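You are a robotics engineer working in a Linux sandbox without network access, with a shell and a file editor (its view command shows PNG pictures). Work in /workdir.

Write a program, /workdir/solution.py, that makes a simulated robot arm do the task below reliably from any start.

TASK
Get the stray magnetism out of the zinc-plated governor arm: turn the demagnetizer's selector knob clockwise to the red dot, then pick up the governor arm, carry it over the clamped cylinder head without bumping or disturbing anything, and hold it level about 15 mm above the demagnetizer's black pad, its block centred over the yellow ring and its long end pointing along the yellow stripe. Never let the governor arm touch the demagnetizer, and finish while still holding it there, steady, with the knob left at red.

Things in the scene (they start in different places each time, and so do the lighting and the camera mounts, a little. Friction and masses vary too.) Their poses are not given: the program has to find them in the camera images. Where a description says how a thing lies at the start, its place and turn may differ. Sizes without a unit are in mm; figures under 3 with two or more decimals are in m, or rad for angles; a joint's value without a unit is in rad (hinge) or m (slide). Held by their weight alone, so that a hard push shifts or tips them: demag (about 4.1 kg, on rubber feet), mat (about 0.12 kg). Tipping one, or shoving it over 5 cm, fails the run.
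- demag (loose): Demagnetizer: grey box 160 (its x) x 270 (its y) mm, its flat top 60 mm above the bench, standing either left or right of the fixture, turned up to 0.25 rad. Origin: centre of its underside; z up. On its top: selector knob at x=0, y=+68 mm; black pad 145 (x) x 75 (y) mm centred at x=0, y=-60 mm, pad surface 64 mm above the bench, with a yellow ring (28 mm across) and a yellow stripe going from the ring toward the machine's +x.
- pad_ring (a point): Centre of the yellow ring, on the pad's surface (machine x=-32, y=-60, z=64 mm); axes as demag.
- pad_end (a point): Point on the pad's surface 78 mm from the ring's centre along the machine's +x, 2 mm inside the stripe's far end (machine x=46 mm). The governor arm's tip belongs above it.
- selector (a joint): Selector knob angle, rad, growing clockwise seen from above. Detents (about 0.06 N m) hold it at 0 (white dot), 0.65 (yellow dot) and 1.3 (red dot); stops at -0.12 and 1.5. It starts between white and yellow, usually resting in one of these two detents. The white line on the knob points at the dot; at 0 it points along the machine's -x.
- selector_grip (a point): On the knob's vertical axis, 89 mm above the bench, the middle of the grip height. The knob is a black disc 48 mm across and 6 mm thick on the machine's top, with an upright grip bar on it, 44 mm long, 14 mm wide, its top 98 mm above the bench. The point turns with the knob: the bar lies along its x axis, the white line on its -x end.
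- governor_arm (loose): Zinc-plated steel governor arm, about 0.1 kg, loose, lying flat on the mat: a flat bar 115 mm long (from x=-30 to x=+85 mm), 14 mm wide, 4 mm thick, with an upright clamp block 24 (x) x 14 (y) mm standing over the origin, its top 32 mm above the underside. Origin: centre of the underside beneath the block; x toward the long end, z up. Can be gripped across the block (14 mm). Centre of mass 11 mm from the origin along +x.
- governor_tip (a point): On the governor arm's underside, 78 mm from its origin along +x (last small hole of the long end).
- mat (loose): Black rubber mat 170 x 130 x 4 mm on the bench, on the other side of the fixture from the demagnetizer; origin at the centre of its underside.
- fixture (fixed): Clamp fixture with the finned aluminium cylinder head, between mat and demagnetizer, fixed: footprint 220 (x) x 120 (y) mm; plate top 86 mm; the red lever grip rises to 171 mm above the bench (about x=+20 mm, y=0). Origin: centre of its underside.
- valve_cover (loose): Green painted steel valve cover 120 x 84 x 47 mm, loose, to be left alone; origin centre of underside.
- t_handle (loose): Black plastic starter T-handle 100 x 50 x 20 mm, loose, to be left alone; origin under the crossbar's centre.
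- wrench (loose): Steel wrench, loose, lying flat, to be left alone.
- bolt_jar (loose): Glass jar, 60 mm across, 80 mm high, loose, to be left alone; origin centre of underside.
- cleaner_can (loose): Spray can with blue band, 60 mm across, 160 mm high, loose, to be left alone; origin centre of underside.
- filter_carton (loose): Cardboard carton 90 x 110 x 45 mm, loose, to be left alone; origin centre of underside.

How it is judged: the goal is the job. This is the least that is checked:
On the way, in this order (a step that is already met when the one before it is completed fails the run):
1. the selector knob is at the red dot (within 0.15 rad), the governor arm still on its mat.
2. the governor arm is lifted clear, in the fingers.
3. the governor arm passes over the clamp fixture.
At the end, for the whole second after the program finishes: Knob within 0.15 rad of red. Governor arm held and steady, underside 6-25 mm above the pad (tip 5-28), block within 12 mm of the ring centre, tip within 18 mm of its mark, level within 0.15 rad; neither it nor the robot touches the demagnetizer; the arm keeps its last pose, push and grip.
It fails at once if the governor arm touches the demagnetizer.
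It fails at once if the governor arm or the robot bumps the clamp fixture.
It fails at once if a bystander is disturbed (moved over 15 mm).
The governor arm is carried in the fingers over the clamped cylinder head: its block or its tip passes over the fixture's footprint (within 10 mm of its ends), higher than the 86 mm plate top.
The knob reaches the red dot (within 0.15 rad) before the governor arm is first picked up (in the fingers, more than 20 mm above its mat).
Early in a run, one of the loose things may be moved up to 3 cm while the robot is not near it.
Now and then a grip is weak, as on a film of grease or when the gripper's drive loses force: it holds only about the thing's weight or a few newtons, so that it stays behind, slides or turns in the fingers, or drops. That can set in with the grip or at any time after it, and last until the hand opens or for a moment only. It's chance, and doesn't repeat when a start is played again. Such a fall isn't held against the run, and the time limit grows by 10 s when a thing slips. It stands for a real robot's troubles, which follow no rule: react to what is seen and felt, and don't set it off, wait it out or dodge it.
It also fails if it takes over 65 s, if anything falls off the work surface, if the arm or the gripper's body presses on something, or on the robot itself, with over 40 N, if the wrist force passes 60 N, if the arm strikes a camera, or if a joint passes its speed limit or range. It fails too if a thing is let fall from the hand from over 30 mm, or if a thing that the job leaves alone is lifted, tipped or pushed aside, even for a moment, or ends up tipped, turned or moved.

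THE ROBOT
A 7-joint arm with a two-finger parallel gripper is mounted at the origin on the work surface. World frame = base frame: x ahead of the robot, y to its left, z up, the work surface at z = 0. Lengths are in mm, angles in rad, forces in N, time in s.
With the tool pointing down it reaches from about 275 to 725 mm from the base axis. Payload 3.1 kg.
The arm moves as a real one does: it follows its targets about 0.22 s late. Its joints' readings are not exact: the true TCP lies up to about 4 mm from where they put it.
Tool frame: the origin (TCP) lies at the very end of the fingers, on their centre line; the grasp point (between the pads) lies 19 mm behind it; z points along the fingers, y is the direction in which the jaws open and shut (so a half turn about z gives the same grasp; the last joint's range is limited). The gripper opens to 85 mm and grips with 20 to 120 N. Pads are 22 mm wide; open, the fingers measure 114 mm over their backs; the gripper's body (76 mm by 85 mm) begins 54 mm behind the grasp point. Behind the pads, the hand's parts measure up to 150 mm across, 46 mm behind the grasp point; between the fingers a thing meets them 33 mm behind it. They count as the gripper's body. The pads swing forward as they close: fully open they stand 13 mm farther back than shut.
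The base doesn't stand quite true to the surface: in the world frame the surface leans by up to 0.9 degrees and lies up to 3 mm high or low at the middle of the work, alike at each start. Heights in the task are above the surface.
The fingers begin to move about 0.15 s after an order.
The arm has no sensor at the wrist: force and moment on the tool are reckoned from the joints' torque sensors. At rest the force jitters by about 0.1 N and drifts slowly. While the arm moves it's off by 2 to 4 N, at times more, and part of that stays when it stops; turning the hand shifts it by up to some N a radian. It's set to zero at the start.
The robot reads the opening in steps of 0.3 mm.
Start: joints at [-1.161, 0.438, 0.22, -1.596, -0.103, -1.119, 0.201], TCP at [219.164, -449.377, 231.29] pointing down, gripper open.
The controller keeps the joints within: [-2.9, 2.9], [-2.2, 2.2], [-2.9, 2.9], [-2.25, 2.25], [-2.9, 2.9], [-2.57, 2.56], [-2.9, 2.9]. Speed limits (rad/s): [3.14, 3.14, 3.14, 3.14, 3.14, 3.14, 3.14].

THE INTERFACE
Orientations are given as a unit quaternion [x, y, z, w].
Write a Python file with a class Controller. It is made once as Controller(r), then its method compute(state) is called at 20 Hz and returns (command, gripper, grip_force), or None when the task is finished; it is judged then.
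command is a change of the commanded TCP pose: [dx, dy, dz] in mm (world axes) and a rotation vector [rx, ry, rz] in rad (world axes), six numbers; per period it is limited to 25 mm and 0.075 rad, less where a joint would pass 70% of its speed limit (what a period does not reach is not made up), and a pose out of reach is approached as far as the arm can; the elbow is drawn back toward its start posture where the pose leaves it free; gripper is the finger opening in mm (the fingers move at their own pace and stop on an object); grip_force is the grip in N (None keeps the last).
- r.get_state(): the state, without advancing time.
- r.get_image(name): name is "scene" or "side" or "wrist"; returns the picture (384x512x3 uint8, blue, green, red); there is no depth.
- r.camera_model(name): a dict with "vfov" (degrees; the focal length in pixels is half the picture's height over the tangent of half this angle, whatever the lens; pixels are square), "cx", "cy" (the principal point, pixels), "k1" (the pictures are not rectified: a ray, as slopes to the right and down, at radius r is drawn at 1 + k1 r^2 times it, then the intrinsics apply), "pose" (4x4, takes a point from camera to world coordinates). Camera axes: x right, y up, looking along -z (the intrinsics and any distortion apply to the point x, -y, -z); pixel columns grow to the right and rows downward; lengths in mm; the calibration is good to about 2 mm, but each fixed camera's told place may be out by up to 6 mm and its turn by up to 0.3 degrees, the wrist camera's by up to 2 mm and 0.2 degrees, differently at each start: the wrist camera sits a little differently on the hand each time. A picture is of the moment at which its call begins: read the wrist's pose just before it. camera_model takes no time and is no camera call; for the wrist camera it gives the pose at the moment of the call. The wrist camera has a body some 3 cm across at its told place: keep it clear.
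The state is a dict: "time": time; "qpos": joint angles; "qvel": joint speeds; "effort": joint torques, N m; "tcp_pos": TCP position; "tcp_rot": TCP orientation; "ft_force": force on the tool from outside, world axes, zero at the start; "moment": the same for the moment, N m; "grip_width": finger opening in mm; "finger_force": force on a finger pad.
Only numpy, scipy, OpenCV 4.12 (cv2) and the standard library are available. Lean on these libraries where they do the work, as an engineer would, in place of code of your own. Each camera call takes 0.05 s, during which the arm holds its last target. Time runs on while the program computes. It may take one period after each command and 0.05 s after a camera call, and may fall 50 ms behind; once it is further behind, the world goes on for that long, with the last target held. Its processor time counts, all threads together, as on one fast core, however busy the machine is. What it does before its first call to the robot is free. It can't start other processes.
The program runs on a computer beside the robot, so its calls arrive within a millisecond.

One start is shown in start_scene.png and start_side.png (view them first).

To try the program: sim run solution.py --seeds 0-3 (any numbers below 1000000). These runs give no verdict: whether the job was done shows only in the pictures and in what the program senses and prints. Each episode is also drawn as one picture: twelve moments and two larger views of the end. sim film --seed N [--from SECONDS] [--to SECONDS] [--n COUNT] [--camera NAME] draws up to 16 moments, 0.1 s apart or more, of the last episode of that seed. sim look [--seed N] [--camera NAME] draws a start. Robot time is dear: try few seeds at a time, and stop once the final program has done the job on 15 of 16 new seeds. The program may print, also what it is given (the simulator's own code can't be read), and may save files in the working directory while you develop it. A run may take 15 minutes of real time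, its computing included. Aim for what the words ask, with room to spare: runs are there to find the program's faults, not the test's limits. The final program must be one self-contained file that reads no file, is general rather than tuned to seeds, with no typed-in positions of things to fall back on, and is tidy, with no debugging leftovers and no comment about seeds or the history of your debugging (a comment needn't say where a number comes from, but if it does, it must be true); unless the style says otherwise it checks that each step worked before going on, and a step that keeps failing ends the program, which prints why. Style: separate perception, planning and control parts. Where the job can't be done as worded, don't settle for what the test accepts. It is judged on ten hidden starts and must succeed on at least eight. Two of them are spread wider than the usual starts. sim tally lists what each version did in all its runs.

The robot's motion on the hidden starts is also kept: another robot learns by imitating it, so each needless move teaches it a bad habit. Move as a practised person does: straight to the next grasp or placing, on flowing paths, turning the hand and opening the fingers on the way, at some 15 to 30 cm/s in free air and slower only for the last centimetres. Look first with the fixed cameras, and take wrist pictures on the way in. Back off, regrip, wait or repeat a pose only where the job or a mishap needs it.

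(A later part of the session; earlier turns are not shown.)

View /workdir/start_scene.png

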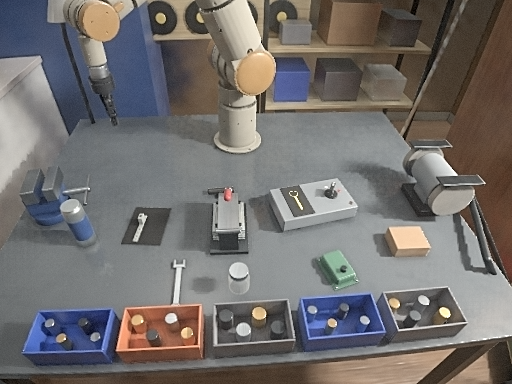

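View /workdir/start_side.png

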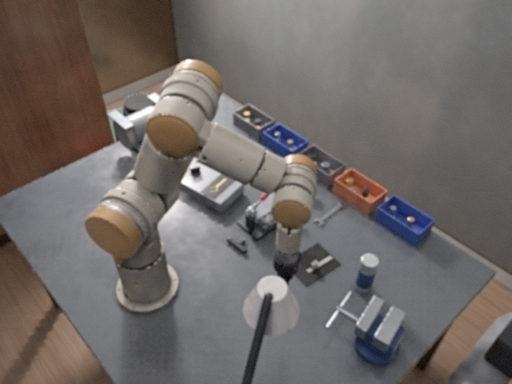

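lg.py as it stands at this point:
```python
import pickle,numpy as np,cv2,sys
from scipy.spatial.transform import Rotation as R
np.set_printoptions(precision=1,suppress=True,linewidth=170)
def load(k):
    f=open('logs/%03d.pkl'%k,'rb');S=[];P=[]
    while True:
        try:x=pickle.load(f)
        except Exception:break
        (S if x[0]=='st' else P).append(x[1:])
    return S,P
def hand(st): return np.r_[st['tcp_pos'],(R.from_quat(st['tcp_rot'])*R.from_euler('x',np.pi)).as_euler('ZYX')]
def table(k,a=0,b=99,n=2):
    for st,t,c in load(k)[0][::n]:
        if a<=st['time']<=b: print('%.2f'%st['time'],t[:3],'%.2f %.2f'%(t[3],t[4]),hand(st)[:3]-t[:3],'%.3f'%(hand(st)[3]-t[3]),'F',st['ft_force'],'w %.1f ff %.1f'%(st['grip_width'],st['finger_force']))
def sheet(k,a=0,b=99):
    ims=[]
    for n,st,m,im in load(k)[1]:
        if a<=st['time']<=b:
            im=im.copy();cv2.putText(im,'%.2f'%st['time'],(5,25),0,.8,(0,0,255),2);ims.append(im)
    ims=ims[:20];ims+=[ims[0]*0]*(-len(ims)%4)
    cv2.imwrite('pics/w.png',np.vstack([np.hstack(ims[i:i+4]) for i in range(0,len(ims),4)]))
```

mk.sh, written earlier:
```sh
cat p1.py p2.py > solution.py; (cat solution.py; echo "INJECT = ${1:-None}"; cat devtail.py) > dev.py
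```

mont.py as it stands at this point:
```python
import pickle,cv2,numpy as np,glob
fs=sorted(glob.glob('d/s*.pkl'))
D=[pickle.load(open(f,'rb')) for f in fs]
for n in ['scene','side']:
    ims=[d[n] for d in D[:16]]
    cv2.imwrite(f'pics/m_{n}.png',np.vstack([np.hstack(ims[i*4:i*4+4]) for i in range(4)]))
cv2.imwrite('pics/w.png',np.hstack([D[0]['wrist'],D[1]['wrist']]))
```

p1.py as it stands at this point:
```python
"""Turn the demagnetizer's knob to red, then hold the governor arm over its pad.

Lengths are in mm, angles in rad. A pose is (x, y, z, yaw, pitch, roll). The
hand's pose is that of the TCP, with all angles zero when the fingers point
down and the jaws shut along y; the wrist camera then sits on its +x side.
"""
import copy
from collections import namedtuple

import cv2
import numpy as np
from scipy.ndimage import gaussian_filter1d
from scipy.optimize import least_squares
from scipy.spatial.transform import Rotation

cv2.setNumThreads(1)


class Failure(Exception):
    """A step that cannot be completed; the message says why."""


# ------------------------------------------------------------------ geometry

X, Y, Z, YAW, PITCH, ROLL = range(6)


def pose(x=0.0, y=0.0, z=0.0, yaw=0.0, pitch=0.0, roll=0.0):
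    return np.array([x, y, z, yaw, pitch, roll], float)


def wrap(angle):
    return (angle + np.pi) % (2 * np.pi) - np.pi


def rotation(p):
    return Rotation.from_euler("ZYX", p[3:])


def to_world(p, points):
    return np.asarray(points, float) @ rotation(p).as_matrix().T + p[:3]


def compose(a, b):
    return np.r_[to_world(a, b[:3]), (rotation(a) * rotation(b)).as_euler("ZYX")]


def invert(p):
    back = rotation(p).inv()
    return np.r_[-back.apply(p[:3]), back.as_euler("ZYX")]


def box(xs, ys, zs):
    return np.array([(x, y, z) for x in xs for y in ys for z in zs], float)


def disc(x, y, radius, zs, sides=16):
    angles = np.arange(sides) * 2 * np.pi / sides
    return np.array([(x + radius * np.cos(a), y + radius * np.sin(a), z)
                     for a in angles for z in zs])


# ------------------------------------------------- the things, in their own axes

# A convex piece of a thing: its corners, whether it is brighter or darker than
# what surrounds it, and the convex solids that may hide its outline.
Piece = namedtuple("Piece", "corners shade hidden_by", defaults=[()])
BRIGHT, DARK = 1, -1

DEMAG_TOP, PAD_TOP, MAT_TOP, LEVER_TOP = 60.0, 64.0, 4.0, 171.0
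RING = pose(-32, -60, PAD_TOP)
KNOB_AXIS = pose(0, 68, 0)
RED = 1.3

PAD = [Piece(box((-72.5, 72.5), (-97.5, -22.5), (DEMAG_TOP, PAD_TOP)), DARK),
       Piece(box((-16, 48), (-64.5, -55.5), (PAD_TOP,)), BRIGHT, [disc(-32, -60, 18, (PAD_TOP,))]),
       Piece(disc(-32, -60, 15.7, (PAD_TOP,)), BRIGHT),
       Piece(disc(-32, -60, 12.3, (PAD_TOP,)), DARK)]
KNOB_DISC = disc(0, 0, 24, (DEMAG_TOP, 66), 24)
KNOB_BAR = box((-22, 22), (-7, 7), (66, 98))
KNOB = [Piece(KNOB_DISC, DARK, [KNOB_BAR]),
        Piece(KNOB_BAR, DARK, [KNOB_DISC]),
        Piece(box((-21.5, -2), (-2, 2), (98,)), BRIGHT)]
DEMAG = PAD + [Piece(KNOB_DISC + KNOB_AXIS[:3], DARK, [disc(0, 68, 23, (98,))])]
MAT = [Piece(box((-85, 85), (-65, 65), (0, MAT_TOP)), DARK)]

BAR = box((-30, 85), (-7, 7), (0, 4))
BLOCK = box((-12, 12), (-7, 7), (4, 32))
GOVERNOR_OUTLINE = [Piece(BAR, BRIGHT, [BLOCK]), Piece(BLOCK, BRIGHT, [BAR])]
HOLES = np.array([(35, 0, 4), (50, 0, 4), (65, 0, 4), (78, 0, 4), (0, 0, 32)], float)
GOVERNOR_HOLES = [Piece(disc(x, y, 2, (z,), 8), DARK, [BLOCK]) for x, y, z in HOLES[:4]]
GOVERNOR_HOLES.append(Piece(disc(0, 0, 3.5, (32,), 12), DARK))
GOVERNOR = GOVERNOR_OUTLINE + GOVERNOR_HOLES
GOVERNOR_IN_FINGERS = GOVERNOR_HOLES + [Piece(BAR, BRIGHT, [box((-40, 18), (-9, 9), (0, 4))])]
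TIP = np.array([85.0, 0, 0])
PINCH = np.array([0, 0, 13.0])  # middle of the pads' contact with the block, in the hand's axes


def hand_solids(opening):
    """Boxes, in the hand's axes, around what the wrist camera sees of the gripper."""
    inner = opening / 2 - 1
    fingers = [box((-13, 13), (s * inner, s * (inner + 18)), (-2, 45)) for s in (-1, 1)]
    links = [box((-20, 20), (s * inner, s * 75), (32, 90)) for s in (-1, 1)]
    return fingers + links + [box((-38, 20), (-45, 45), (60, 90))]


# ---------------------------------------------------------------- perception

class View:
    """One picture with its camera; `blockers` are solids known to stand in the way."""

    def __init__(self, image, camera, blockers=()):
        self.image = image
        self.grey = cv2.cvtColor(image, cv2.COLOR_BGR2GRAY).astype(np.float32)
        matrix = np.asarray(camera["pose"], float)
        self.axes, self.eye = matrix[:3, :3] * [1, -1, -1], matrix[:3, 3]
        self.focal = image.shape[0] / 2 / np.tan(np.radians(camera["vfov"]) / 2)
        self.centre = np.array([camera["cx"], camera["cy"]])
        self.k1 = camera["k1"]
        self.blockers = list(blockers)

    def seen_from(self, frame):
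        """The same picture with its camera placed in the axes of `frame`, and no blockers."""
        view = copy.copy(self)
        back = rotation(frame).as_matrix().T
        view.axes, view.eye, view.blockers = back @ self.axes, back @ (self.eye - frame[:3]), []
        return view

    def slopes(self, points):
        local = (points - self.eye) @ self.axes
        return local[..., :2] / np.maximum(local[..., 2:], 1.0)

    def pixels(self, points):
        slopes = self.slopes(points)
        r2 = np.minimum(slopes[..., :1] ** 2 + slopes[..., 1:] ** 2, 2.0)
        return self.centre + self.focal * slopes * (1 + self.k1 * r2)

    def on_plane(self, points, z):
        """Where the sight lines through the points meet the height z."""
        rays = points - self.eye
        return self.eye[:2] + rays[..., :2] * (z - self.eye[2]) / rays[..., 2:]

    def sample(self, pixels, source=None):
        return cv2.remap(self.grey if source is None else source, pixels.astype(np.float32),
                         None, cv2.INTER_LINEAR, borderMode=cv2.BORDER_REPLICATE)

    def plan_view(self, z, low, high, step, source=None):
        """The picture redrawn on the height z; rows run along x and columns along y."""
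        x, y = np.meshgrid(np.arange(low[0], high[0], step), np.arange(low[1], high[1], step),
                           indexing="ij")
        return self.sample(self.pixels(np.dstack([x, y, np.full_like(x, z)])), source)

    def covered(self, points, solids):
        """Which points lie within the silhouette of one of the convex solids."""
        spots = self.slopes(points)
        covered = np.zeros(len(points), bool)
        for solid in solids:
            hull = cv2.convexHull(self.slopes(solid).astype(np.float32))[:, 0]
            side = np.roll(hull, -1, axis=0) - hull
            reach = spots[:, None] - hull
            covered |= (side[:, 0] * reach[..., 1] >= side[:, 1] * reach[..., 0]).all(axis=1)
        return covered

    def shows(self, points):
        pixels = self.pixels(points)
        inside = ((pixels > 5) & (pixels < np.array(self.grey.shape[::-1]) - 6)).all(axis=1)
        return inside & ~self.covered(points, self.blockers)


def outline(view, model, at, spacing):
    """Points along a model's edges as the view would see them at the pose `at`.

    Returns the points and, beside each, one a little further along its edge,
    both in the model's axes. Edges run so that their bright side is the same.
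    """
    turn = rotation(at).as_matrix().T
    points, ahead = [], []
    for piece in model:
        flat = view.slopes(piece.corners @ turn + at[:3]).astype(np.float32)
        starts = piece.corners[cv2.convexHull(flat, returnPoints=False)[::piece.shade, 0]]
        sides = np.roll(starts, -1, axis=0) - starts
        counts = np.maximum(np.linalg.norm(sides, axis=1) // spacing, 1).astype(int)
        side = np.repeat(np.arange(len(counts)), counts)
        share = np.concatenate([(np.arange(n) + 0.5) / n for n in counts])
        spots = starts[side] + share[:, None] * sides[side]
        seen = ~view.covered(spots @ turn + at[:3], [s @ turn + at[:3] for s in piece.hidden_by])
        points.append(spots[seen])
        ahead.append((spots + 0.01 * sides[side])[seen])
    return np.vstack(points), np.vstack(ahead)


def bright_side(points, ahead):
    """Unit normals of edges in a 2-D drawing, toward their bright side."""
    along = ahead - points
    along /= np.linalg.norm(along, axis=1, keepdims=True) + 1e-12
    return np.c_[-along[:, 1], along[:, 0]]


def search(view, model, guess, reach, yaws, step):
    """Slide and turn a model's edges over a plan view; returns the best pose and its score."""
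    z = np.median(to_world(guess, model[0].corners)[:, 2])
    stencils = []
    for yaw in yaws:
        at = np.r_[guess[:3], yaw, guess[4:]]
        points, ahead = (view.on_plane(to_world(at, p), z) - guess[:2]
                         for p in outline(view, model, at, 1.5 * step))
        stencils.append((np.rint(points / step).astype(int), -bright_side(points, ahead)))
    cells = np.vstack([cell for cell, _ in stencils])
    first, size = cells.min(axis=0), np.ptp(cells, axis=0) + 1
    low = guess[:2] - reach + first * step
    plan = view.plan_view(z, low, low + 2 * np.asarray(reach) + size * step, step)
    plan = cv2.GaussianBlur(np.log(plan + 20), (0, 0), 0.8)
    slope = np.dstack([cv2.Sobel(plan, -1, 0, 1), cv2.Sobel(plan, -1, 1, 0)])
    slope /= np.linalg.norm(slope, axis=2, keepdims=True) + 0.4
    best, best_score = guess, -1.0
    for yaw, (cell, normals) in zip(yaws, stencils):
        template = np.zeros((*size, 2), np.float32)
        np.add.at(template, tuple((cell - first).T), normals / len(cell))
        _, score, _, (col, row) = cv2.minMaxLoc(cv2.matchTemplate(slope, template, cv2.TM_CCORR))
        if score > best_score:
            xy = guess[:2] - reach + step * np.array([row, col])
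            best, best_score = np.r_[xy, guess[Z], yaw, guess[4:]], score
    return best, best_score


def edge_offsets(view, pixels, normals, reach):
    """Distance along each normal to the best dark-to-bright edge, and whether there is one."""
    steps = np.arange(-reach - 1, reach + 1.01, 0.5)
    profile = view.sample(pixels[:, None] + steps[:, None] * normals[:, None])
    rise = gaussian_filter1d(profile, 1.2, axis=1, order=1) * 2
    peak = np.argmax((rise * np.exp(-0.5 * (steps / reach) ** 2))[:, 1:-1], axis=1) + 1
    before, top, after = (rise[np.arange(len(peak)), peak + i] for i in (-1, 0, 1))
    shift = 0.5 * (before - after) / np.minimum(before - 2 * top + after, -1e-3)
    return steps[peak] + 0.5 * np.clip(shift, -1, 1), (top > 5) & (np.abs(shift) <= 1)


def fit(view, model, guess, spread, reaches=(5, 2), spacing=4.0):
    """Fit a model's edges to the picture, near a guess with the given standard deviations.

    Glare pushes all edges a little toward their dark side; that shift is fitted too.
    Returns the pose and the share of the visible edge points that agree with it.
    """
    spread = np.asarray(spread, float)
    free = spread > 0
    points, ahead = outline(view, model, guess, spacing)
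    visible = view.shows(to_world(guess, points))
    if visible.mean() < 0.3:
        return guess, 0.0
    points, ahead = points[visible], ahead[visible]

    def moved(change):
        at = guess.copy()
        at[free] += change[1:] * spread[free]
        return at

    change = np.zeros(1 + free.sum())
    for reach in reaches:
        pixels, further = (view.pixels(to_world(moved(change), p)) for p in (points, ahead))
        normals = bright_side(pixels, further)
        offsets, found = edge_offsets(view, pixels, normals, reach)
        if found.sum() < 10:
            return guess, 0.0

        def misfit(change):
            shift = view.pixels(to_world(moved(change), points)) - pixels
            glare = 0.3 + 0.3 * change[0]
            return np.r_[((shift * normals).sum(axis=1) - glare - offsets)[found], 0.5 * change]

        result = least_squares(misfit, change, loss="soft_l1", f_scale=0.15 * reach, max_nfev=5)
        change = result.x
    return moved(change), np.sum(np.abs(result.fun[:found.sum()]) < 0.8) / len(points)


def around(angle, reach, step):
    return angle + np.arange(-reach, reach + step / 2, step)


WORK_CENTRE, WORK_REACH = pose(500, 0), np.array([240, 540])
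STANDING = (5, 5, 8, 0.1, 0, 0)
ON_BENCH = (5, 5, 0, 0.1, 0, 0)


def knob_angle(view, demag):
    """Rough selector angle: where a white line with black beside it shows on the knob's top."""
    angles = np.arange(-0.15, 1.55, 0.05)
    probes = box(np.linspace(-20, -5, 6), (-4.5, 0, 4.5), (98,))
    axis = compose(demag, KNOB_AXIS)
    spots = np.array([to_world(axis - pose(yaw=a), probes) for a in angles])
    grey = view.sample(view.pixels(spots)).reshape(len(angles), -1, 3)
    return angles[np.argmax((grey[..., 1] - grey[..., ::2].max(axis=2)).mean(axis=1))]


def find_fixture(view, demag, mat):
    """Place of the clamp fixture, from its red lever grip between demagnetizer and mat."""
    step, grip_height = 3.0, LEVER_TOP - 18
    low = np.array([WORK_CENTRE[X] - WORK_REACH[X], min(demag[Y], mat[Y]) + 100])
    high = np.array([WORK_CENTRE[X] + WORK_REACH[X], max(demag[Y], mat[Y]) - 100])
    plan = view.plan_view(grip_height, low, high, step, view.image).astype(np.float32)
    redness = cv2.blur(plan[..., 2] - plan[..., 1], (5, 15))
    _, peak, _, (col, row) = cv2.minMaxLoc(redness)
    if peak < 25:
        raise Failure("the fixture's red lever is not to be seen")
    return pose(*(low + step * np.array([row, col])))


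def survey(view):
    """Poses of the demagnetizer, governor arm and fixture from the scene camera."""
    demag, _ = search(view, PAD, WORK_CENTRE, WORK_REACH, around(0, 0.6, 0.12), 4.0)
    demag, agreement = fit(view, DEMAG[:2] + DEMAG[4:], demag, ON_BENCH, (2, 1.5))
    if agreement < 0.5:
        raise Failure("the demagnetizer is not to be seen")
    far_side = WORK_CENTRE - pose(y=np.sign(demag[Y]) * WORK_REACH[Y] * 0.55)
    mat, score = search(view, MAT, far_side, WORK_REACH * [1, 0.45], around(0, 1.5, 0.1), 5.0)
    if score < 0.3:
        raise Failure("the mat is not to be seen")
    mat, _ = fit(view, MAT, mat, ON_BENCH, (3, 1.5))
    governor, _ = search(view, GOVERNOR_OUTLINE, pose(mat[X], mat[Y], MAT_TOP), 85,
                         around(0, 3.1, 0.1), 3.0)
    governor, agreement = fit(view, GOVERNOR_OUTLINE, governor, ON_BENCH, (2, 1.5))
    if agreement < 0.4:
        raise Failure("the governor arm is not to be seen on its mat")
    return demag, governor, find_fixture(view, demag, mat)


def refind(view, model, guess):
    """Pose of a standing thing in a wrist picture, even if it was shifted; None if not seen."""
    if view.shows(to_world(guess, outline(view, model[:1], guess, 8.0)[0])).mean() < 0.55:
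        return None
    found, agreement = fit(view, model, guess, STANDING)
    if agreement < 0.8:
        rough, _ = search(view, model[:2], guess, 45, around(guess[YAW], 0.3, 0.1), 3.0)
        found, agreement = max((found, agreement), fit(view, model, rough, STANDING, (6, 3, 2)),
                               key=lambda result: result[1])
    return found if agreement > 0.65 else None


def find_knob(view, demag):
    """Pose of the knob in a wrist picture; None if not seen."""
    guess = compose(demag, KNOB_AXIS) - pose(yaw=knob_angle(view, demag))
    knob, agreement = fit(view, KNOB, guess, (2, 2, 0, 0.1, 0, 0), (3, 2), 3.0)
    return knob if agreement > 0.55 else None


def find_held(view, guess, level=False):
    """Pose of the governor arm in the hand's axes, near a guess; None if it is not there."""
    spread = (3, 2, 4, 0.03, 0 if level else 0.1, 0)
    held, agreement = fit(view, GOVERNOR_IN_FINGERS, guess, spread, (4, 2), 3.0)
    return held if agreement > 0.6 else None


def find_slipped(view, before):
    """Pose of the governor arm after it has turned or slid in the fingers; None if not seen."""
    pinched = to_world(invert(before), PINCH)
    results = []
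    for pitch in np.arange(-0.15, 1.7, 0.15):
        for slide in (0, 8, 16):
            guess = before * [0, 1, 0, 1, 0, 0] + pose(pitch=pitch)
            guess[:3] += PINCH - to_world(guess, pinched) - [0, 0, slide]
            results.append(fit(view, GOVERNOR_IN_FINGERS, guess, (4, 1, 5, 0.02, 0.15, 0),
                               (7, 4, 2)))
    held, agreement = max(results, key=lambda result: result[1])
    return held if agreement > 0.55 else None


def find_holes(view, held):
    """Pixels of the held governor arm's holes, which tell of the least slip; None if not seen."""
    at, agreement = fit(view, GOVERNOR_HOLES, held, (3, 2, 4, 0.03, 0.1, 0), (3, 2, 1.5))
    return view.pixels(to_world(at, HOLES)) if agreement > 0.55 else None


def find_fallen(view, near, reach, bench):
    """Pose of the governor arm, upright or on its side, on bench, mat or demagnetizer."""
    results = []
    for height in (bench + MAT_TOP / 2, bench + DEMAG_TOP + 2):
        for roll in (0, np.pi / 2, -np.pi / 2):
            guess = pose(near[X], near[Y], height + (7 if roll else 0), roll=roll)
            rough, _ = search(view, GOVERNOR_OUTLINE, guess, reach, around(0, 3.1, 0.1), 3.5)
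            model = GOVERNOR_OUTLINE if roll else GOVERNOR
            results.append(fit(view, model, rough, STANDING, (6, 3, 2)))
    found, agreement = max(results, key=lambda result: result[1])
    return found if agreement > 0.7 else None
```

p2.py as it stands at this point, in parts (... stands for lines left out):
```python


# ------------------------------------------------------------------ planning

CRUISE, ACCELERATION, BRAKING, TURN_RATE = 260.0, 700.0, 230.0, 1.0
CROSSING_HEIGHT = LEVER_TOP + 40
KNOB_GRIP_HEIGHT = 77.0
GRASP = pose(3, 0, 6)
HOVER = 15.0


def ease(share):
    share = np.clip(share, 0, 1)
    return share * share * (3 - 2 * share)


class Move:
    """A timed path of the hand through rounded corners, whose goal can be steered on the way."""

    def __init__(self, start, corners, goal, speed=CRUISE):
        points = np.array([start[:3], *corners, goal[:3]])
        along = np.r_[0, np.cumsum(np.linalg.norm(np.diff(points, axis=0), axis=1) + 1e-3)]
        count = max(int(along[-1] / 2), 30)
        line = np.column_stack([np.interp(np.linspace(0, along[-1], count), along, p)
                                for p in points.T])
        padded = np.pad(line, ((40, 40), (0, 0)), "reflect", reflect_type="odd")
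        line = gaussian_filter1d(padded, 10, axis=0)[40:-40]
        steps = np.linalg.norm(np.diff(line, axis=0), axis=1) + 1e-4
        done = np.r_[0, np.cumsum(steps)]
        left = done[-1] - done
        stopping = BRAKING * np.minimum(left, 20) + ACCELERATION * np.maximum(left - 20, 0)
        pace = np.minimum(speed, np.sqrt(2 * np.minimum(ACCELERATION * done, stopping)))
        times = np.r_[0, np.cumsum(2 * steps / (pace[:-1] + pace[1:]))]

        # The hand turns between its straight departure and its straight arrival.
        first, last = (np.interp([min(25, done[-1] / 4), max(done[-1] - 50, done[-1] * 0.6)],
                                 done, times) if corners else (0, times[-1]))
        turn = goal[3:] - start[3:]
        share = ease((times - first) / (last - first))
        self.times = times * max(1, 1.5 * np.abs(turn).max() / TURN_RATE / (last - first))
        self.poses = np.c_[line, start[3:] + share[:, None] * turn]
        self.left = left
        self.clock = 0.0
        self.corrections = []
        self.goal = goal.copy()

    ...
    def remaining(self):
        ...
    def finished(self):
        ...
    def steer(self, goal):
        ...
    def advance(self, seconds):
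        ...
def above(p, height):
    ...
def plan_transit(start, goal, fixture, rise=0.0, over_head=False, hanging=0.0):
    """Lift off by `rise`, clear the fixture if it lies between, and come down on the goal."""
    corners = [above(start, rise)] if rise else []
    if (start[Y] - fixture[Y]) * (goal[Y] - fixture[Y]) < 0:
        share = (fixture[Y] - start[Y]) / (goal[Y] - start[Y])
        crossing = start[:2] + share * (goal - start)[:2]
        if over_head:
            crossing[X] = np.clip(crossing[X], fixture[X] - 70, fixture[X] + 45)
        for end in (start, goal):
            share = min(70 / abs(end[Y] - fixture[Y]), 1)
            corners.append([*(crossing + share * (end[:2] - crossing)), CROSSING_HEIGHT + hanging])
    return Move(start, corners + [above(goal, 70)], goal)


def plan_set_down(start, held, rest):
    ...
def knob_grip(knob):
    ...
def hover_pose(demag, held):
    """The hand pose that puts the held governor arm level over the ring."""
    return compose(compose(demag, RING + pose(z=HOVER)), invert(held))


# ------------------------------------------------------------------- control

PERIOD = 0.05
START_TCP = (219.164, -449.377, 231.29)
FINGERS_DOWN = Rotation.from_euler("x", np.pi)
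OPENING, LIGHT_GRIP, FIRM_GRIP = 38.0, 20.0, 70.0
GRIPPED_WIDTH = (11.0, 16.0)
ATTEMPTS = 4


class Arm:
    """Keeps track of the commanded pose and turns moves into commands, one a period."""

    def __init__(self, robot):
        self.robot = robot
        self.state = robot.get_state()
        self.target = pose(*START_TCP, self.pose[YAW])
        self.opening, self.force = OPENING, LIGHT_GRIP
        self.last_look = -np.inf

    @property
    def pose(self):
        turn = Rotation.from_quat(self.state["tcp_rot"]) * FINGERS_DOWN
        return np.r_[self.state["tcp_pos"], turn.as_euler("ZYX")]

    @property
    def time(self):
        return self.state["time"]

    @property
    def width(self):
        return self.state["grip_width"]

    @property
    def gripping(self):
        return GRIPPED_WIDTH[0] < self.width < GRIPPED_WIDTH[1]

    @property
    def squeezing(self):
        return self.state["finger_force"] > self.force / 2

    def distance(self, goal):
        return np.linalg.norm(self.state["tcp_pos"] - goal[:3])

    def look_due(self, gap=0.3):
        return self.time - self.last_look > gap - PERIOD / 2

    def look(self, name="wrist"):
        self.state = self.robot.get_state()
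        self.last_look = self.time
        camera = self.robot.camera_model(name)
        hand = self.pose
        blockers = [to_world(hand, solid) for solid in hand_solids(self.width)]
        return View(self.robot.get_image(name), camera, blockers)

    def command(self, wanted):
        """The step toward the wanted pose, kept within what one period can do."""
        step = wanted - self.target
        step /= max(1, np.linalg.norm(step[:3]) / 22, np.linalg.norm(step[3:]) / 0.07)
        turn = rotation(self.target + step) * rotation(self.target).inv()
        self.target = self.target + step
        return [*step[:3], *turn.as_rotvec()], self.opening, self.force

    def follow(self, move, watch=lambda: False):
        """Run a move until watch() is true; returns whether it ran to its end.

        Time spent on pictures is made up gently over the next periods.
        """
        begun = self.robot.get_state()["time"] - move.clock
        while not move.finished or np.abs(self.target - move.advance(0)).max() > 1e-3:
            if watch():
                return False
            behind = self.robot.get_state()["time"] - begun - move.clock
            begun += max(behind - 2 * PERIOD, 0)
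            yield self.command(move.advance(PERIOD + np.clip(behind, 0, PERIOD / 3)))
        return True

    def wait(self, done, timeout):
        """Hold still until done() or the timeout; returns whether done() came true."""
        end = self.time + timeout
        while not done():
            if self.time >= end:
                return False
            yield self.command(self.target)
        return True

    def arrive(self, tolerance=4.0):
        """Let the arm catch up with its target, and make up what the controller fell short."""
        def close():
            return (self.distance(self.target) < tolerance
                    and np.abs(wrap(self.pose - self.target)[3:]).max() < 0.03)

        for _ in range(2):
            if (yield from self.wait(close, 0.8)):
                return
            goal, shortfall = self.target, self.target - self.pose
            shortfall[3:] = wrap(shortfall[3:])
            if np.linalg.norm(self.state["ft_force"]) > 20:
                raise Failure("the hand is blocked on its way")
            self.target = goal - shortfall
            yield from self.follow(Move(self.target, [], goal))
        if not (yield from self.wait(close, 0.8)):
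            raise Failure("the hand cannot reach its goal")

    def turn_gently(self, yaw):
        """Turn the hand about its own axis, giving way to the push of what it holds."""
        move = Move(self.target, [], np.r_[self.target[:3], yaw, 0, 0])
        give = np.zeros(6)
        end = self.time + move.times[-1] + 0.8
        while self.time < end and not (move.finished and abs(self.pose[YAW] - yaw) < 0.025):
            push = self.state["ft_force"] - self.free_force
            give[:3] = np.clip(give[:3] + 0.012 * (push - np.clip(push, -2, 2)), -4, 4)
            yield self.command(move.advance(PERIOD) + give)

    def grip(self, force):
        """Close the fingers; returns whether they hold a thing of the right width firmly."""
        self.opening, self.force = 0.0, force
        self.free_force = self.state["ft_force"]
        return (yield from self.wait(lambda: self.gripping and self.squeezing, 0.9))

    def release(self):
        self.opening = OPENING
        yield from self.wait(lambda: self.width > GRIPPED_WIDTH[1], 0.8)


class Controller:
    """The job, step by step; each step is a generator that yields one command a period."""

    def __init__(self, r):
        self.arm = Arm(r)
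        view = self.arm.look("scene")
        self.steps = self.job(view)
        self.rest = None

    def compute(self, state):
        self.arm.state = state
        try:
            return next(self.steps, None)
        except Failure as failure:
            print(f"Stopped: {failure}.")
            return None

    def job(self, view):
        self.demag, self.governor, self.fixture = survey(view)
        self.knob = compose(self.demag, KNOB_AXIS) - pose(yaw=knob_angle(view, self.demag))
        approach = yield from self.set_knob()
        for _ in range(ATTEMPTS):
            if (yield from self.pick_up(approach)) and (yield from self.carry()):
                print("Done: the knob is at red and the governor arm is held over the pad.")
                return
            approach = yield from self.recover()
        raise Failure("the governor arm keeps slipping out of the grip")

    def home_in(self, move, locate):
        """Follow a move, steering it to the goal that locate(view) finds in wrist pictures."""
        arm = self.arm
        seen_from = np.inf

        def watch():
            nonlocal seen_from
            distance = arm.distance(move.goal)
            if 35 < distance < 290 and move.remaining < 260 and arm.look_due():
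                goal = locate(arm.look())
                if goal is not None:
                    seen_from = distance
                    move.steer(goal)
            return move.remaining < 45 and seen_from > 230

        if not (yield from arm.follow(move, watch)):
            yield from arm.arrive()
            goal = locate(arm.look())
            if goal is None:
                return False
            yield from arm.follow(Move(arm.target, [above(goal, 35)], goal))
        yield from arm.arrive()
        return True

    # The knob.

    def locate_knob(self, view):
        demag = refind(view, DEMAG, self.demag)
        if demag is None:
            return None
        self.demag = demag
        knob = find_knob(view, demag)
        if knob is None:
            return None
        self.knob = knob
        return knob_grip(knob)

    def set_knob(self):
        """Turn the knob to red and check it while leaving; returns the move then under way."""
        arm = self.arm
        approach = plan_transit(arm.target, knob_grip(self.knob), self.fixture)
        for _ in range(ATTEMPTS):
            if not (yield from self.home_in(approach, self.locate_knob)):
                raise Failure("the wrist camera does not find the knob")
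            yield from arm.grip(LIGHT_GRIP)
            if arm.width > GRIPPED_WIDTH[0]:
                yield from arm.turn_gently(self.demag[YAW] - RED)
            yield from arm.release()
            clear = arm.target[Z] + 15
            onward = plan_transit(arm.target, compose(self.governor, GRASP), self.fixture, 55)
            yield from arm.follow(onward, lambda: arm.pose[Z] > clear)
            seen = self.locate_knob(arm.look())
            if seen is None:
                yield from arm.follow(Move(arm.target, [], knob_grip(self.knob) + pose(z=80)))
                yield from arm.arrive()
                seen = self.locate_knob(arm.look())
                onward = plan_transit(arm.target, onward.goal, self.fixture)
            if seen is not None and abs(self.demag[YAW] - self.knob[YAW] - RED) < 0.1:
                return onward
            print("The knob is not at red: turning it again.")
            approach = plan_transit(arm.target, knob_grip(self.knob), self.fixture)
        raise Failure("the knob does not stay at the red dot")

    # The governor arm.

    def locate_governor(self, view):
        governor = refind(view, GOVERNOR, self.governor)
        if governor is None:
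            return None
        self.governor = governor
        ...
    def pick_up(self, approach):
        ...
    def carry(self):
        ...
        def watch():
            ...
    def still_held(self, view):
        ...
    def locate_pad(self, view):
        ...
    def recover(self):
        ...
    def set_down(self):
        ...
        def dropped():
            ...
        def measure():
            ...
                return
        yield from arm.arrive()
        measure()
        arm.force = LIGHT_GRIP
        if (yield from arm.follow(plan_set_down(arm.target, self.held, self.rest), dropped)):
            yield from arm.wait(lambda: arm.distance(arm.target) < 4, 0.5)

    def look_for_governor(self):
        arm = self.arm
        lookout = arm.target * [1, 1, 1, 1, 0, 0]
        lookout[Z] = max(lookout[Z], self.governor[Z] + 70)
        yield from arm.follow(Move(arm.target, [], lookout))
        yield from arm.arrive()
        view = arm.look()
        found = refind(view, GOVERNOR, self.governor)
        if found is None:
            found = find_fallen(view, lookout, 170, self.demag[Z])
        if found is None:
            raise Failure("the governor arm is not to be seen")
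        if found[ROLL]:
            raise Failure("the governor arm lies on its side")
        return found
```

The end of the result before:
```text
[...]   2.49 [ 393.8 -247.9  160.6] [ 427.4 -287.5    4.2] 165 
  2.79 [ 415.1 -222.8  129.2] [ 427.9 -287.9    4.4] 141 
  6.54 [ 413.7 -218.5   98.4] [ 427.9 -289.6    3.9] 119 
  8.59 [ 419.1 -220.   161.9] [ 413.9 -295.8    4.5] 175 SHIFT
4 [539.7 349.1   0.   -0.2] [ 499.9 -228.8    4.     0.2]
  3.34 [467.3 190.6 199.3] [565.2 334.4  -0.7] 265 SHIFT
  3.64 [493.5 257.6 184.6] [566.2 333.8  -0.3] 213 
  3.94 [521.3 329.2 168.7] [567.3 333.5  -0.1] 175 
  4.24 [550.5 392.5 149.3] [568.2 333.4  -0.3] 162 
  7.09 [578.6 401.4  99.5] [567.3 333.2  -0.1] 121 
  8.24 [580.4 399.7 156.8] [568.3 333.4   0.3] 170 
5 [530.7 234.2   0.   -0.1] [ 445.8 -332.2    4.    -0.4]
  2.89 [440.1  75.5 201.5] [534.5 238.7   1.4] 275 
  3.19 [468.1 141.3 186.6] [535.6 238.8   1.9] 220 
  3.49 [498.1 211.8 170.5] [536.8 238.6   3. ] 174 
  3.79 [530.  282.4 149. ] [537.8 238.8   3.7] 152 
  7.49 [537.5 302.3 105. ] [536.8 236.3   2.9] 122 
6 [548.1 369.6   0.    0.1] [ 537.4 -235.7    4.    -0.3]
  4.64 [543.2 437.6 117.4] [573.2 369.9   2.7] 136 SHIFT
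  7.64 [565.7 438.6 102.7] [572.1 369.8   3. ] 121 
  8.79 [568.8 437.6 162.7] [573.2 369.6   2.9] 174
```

```bash
cd /workdir; cat > t5.py <<'E'
exec(open('solution.py').read())
from lg import *
ims=[]
for k in (1,2,3,4,5,6,7):
    S,P=load(k);de,g,fx=survey(View(P[0][3],P[0][2]))
    for n,st,m,im in P[1:]:
        if st['time']>16: break
        h=hand(st);v=View(im,m,[to_world(h,b) for b in hand_solids(st['grip_width'])])
        r=refind(v,DEMAG,de)
        if r is not None:
            de=r
            if h[2]<125 and st['grip_width']>30:
                a=knob_angle(v,de);g=compose(de,KNOB_AXIS)-pose(yaw=a)
                kn,q=fit(v,KNOB,g,(2,2,0,.1,0,0),(3,2),3.);pts=to_world(kn,outline(v,KNOB,kn,3)[0])
                print(k,'%.2f z %.0f'%(st['time'],h[2]),'a %.2f -> %.3f q %.2f vis %.2f'%(a,de[3]-kn[3],q,v.shows(pts).mean()),fit(v,DEMAG,de,STANDING)[1])
                o=cv2.resize(im[150:320,170:340],None,fx=2.5,fy=2.5,interpolation=cv2.INTER_CUBIC)
                for p in v.pixels(pts[v.shows(pts)]): cv2.circle(o,tuple(int(x) for x in (p-[170,150]+.5)*2.5),1,(0,255,0),-1)
                ims.append(o)
ims+=[ims[0]*0]*(-len(ims)%4)
cv2.imwrite('pics/w.png',np.vstack([np.hstack(ims[i:i+4]) for i in range(0,len(ims),4)]))
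E
python3 t5.py
```

View /workdir/pics/w.png

```text
1 6.94 z 106 a 1.35 -> 1.295 q 0.86 vis 0.95 0.7720588235294118
2 6.54 z 98 a 1.40 -> 1.325 q 0.79 vis 0.95 0.6875
3 4.28 z 116 a 0.65 -> 0.661 q 0.92 vis 0.73 0.7619047619047619
3 7.33 z 102 a 1.25 -> 1.288 q 0.68 vis 0.95 0.7819548872180451
4 7.09 z 99 a 1.35 -> 1.299 q 0.88 vis 0.95 0.7209302325581395
5 7.49 z 105 a 1.25 -> 1.304 q 0.86 vis 0.95 0.6666666666666666
6 4.64 z 117 a 0.65 -> 0.678 q 0.77 vis 0.96 0.8169934640522876
6 7.64 z 103 a 1.25 -> 1.301 q 0.82 vis 0.95 0.7364341085271318
7 6.18 z 100 a 0.05 -> 0.048 q 0.93 vis 0.36 0.7344632768361582
7 15.03 z 96 a 1.25 -> 1.300 q 0.80 vis 0.91 0.6976744186046512
```

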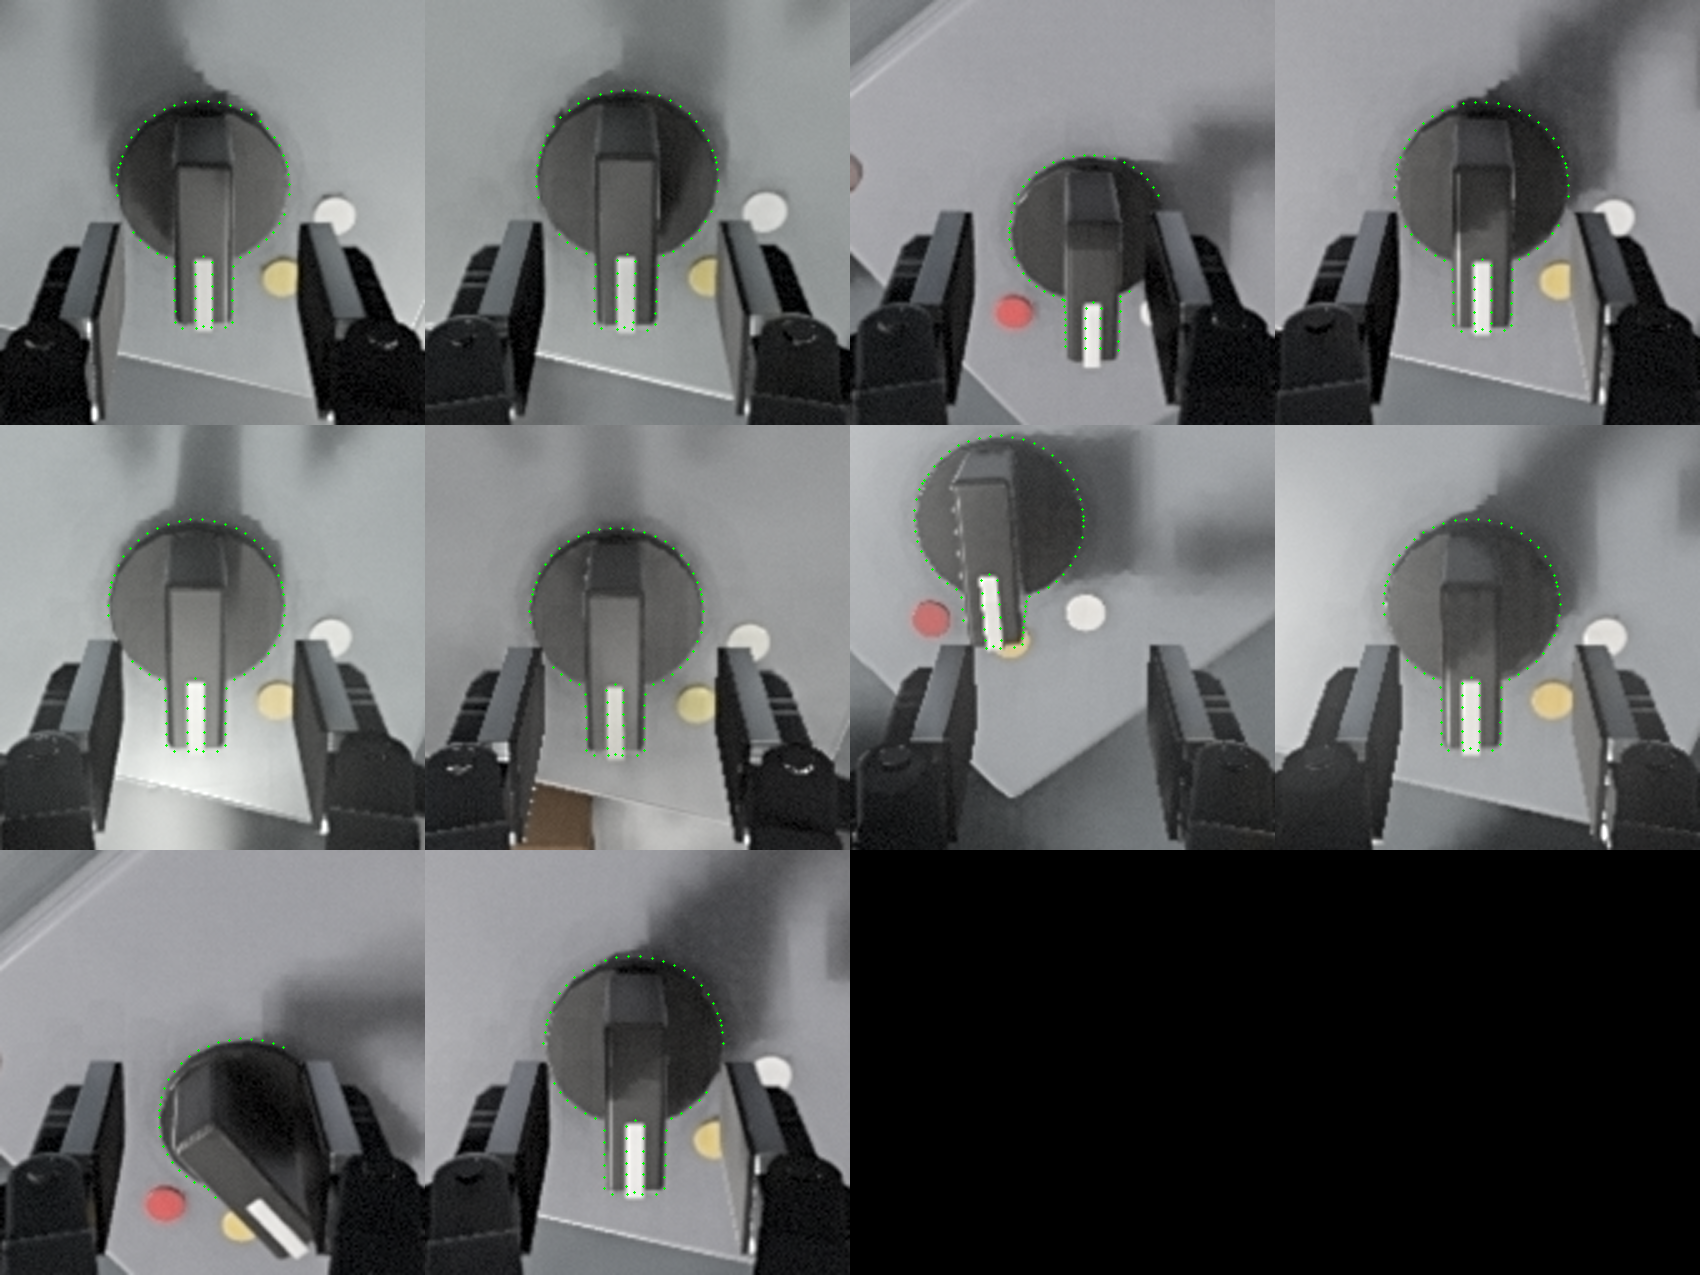

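```bash
cd /workdir; python3 - <<'E'
s=open('p1.py').read()
s=s.replace('''    return moved(change), np.sum(np.abs(result.fun[:found.sum()]) < 0.8) / len(points)''','''    tolerance = max(0.8, 0.6 * view.focal / np.linalg.norm(guess[:3] - view.eye))
    return moved(change), np.sum(np.abs(result.fun[:found.sum()]) < tolerance) / len(points)''')
s=s.replace("(2, 2, 0, 0.1, 0, 0), (3, 2), 3.0)","(2, 2, 0, 0.1, 0, 0), (5, 3, 2), 3.0)")
open('p1.py','w').write(s)
s=open('p2.py').read()
s=s.replace("260.0, 700.0, 230.0, 1.0","260.0, 700.0, 170.0, 1.0")
s=s.replace("BRAKING * np.minimum(left, 20) + ACCELERATION * np.maximum(left - 20, 0)","BRAKING * np.minimum(left, 45) + ACCELERATION * np.maximum(left - 45, 0)")
s=s.replace("goal, speed=CRUISE):","goal, speed=CRUISE, departure=0.0, arrival=0.0):")
a=s.index("        first, last = (np.interp");b=s.index("        self.left = left")
s=s[:a]+'''        straight = np.minimum([departure, arrival], done[-1] * 0.45)
        first, last = np.interp([straight[0], done[-1] - straight[1]], done, times)
        turn = goal[3:] - start[3:]
        share = np.clip((times - first) / (last - first), 0, 1)
        self.times = times + share * max(1.5 * np.abs(turn).max() / TURN_RATE - (last - first), 0)
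        self.poses = np.c_[line, start[3:] + ease(share)[:, None] * turn]
'''+s[b:]
s=s.replace("return Move(start, corners + [above(goal, 70)], goal)","return Move(start, corners + [above(goal, 70)], goal, departure=rise / 2, arrival=50)")
a=s.index("    def home_in(");b=s.index("    # The knob.")
s=s[:a]+'''    def home_in(self, move, locate):
        """Come down on a thing, steering by the goal that locate(view) finds in wrist pictures.

        The last picture is taken just before the fingers reach it, in case it was moved.
        Returns whether the hand is in place.
        """
        arm = self.arm

        def watch():
            nonlocal free_force
            distance = arm.distance(move.goal)
            if free_force is not None:
                return arm.state["ft_force"][Z] - free_force > 15
            last = distance < 53
            if last or (90 < distance < 290 and move.remaining < 260 and arm.look_due()):
                goal = locate(arm.look())
                if last and (goal is None or np.linalg.norm((goal - move.goal)[:3]) > 6):
                    return True
                if goal is not None:
                    move.steer(goal)
                if last:
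                    free_force = arm.state["ft_force"][Z]
            return False

        for _ in range(ATTEMPTS):
            free_force = None
            if (yield from arm.follow(move, watch)):
                yield from arm.arrive()
                return True
            yield arm.command(np.r_[arm.target[:2], arm.pose[Z] + 5, arm.target[3:]])
            goal = yield from self.rise_and_look(move.goal[Z] + 60, locate)
            if goal is None:
                break
            move = plan_transit(arm.target, goal, self.fixture)
        return False

    def rise_and_look(self, height, locate):
        """What locate(view) finds from the given height or, failing that, from higher up."""
        arm = self.arm
        for z in (height, height + 80):
            lookout = pose(*arm.target[:2], max(z, arm.target[Z]), arm.target[YAW])
            yield from arm.follow(Move(arm.target, [], lookout))
            yield from arm.arrive(15.0)
            found = locate(arm.look())
            if found is not None:
                return found
        return None

'''+s[b:]
a=s.index("    def locate_knob(");b=s.index("    # The governor arm.")
s=s[:a]+'''    def locate_knob(self, view):
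        demag = refind(view, DEMAG, self.demag)
        if demag is not None:
            self.demag = demag
        knob = find_knob(view, self.demag)
        if knob is not None:
            self.knob = knob
            return knob_grip(knob)
        return None

    def knob_at_red(self):
        return abs(self.demag[YAW] - self.knob[YAW] - RED) < 0.1

    def set_knob(self):
        """Turn the knob to red and check it while leaving; returns the move then under way."""
        arm = self.arm
        for _ in range(ATTEMPTS):
            approach = plan_transit(arm.target, knob_grip(self.knob), self.fixture)
            if not (yield from self.home_in(approach, self.locate_knob)):
                raise Failure("the hand cannot get onto the knob")
            yield from arm.grip(LIGHT_GRIP)
            turned = arm.width > GRIPPED_WIDTH[0]
            if turned:
                yield from arm.turn_gently(self.demag[YAW] - RED)
            yield from arm.release()
            height, grasp = arm.target[Z], compose(self.governor, GRASP)
            if turned:
                onward = plan_transit(arm.target, grasp, self.fixture, 55)
                yield from arm.follow(onward, lambda: arm.pose[Z] > height + 15)
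                if self.locate_knob(arm.look()) is not None and self.knob_at_red():
                    return onward
            if (yield from self.rise_and_look(height + 60, self.locate_knob)) is None:
                raise Failure("the wrist camera does not find the knob")
            if self.knob_at_red():
                return plan_transit(arm.target, grasp, self.fixture)
            print("The knob is not at red: turning it again.")
        raise Failure("the knob does not stay at the red dot")

'''+s[b:]
s=s.replace('''        return (yield from self.wait(lambda: self.gripping and self.squeezing, 0.9))''','''        yield from self.wait(lambda: self.width < GRIPPED_WIDTH[1] and self.squeezing, 0.9)
        return self.gripping and self.squeezing''')
s=s.replace("yield from self.wait(lambda: self.width > GRIPPED_WIDTH[1], 0.8)","yield from self.wait(lambda: self.width > GRIPPED_WIDTH[1], 0.8)")
a=s.index("    def look_for_governor(")
s=s[:a]+'''    def look_for_governor(self):
        arm = self.arm

        def locate(view):
            found = refind(view, GOVERNOR, self.governor)
            return find_fallen(view, arm.pose, 170, self.demag[Z]) if found is None else found

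        found = yield from self.rise_and_look(self.governor[Z] + 70, locate)
        if found is None:
            raise Failure("the governor arm is not to be seen")
        if found[ROLL]:
            raise Failure("the governor arm lies on its side")
        return found
'''
open('p2.py','w').write(s)
E
sh mk.sh "(1.3, 99, 14.0)"; sim run dev.py --seeds 5;  sh mk.sh "(1.9, 99, 19)"; sim run dev.py --seeds 0; python3 -c "
from lg import *
table(8,3.5,6,2);table(8,12,20,3);sheet(8,12)"
```

```text
seed 5: ran (16.99 s, 0.24 s of it while the program computed)
  peaks (forces smoothed over 0.04 s; joint_speed as a share of its limit): {'wrist_N': 13.56, 'joint_speed': 0.39}
  printed:
    log 8
      knob 1.298 [470.493 365.233   0.598]
      carry True minq 0.93 maxshift 0.33 held [-3.106 -0.61  -5.942  0.004  0.   ] rel [ 0.413 -0.612 18.006 -0.003 -0.001 -0.   ]
    Done: the knob is at red and the governor arm is held over the pad.
seed 5 drawn, picture: /workdir/pics/film_28_5.png
1 run
seed 0: ran (14.2 s, 1.65 s of it while the program computed)
  peaks (forces smoothed over 0.04 s; joint_speed as a share of its limit): {'wrist_N': 14.96, 'joint_speed': 0.24}
  printed:
    log 9
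      knob 1.322 [ 400.205 -137.157    4.148]
      carry False minq 0.98 maxshift 0.19 held [-3.263 -0.755 -6.126  0.002  0.   ] rel [ 54.175 335.274 139.528   0.009  -0.007   0.001]
    The grip failed at 11.1 s: taking the governor arm again.
    Stopped: the governor arm is not to be seen.
seed 0 drawn, picture: /workdir/pics/film_29_0.png
1 run
3.59 [483.7 322.9 154.3] -0.88 0.00 [-23.7 -70.4  18.6] -0.015 F [-0.7 -3.3  0.6] w 38.0 ff 0.0
3.74 [493.3 348.6 139.7] -0.88 0.00 [-19.6 -55.6  23.9] -0.003 F [ 0.4 -1.1 -1.2] w 38.0 ff 0.0
3.84 [496.1 352.8 122.3] -0.89 0.00 [-15.5 -39.2  35.5] 0.005 F [-0.8 -3.3  1.8] w 38.0 ff 0.0
3.94 [496.8 352.8 111.2] -0.89 0.00 [ -8.6 -19.   36.4] 0.009 F [-0.3 -0.8  1.4] w 38.0 ff 0.0
4.04 [496.9 353.  101.4] -0.89 0.00 [-7.1 -8.4 31.4] 0.008 F [ 1.8 -1.9  1.9] w 38.0 ff 0.0
4.19 [496.9 353.  124.3] -0.89 0.00 [-3.8 -2.6 -9.8] 0.003 F [-0.2 -1.6 -0. ] w 38.0 ff 0.0
4.29 [496.9 353.  129.7] -0.89 0.00 [ -2.3  -2.3 -19. ] 0.000 F [-1.  -2.6 -2.7] w 38.0 ff 0.0
4.39 [496.9 353.  134.2] -0.89 0.00 [  0.5  -0.6 -16.7] -0.000 F [ 0.5 -1.3  0.6] w 38.0 ff 0.0
4.49 [496.9 353.  136.9] -0.89 0.00 [  0.4  -0.4 -12.8] -0.002 F [1.1 0.1 1.5] w 38.0 ff 0.0
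4.59 [496.9 353.  137.9] -0.89 0.00 [ 0.5 -0.1 -7.6] -0.001 F [ 1.4 -2.9  1.2] w 38.0 ff 0.0
4.69 [495.9 353.5 138.2] -0.89 0.00 [ 1.5 -0.5 -3.9] -0.002 F [ 1.9 -1.8  0.8] w 38.0 ff 0.0
4.84 [489.9 356.3 139. ] -0.89 0.00 [ 7.2 -3.4 -2.3] -0.003 F [ 2.  -1.8  0.2] w 38.0 ff 0.0
4.94 [478.  362.  135.8] -0.89 0.00 [17.9 -8.8  1.5] -0.005 F [ 1.6 -2.1  0.2] w 38.0 ff 0.0
5.04 [473.  364.3 121.8] -0.89 0.00 [19.9 -9.1 17.7] -0.006 F [ 2.8 -0.5  1.2] w 38.0 ff 0.0
5.14 [472.3 364.7 110.5] -0.89 0.00 [12.9 -4.4 26.7] -0.003 F [ 1.9 -0.4  2.3] w 38.0 ff 0.0
5.24 [472.1 364.8  99.4] -0.89 0.00 [ 5.5 -1.  30.6] 0.001 F [ 0.1 -1.7  2.8] w 38.0 ff 0.0
5.39 [472.2 365.   89.6] -0.88 0.00 [ 1.6  0.1 25.5] -0.002 F [ 1.5 -0.8 -0.7] w 38.0 ff 0.0
5.49 [472.2 365.   84.2] -0.88 0.00 [ 0.3  0.3 20.9] -0.005 F [ 2.  -3.2 -0.7] w 38.0 ff 0.0
5.59 [472.2 365.   80.6] -0.88 0.00 [-0.5  0.1 14.9] -0.005 F [ 2.  -3.2 -0.7] w 38.0 ff 0.0
5.69 [472.2 365.   79. ] -0.88 0.00 [-0.3 -0.2  9.4] -0.003 F [ 2.  -2.5 -0. ] w 38.0 ff 0.0
5.79 [472.2 365.   78. ] -0.88 0.00 [-0.3 -0.1  5.6] -0.003 F [ 0.9 -2.8  0.3] w 38.0 ff 0.0
5.89 [472.2 365.   78. ] -0.88 0.00 [ 0.1 -0.2  3. ] -0.003 F [ 1.1 -2.   1.1] w 38.0 ff 0.0
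5.99 [472.2 365.   78. ] -0.88 0.00 [ 0.2 -0.7  1.2] -0.001 F [ 1.4 -1.2  1.4] w 38.0 ff 0.0
12.14 [ 484.6 -263.    27.1] -0.24 0.00 [  0.8  -0.7 -13.2] -0.000 F [-0.3 -1.4  3.8] w 12.5 ff 69.3
12.34 [ 484.8 -261.2   64.4] -0.24 0.00 [ -3.2  -0.4 -45.2] -0.002 F [-3.1 -1.4 -2.6] w 12.5 ff 68.4
12.49 [ 487.4 -237.3   98.9] -0.24 0.00 [ -4.6 -24.2 -58. ] -0.001 F [-0.4 -1.3 -3. ] w 12.5 ff 68.4
12.69 [ 492.1 -193.9  127.1] -0.24 0.00 [ -3.9 -56.4 -41.6] -0.005 F [ 0.4 -3.2 -0.3] w 12.5 ff 68.5
12.84 [ 496.1 -157.5  150.2] -0.24 0.00 [ -4.2 -66.7 -40.4] -0.008 F [-1.3 -2.4 -0.9] w 12.5 ff 68.5
13.04 [ 500.4 -117.5  175.7] -0.24 0.00 [ -3.4 -64.4 -37.1] -0.005 F [-0.9 -3.9 -2.2] w 12.5 ff 68.5
13.19 [503.8 -84.5 196.2] -0.24 0.00 [ -3.2 -62.6 -35.5] -0.005 F [ 1.3 -1.8 -1.6] w 12.5 ff 68.5
13.39 [502.1 -35.3 210.6] -0.23 0.00 [  0.7 -66.7 -23.5] -0.002 F [-0.5 -2.7 -1.5] w 12.5 ff 68.5
13.54 [496.3   3.3 211. ] -0.23 0.00 [  7.8 -72.6  -8.8] -0.007 F [-1.4 -3.1 -2.2] w 13.9 ff 3.8
13.74 [488.8  50.4 210.8] -0.23 0.00 [ 13.7 -64.9   1.4] -0.003 F [-0.3 -2.9 -1.9] w 13.9 ff 2.7
13.89 [478.2  91.9 205.6] -0.23 0.00 [ 17.8 -73.5   7.5] -0.008 F [ 0.9 -3.3 -0.4] w 13.9 ff 2.7
14.09 [461.1 134.4 192.5] -0.23 0.00 [ 23.2 -60.4  17.2] -0.002 F [-0.5 -1.2 -0.8] w 13.9 ff 2.7
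14.24 [445.1 172.6 179.9] -0.23 0.00 [ 28.6 -66.   22.7] -0.007 F [ 1.2 -2.9 -2.1] w 13.9 ff 2.7
14.44 [426.  218.7 164.3] -0.23 0.00 [ 28.7 -61.9  27.1] -0.004 F [-1.  -1.8 -1.3] w 13.9 ff 2.7
14.59 [415.5 244.7 140.5] -0.23 0.00 [ 26.1 -54.   39.9] -0.009 F [-0.6 -1.3 -1.8] w 13.9 ff 2.7
14.79 [414.5 247.8 117.3] -0.23 0.00 [ 10.2 -14.7  43.1] -0.002 F [-0.8 -2.9  1.4] w 13.9 ff 2.7
14.99 [414.8 247.7 103.3] -0.23 0.00 [ 2.9 -0.2 28.5] 0.001 F [-2.3 -2.3  0.2] w 13.9 ff 2.7
15.14 [415.2 247.4  96.5] -0.23 0.00 [ 1.5  1.1 19.5] 0.001 F [-1.4 -2.2 -1.1] w 13.9 ff 2.7
15.34 [415.2 247.4  91.4] -0.23 0.00 [0.4 0.1 9.9] -0.001 F [-0.3 -1.4 -1.4] w 13.9 ff 2.7
15.49 [415.2 247.4  90.5] -0.23 0.00 [0.4 0.2 4.8] -0.001 F [-1.  -1.5 -1. ] w 13.9 ff 2.7
15.64 [415.2 247.4  90.5] -0.23 0.00 [ 0.3 -0.2  1.5] -0.002 F [-0.3 -1.5 -1.1] w 13.9 ff 2.7
```

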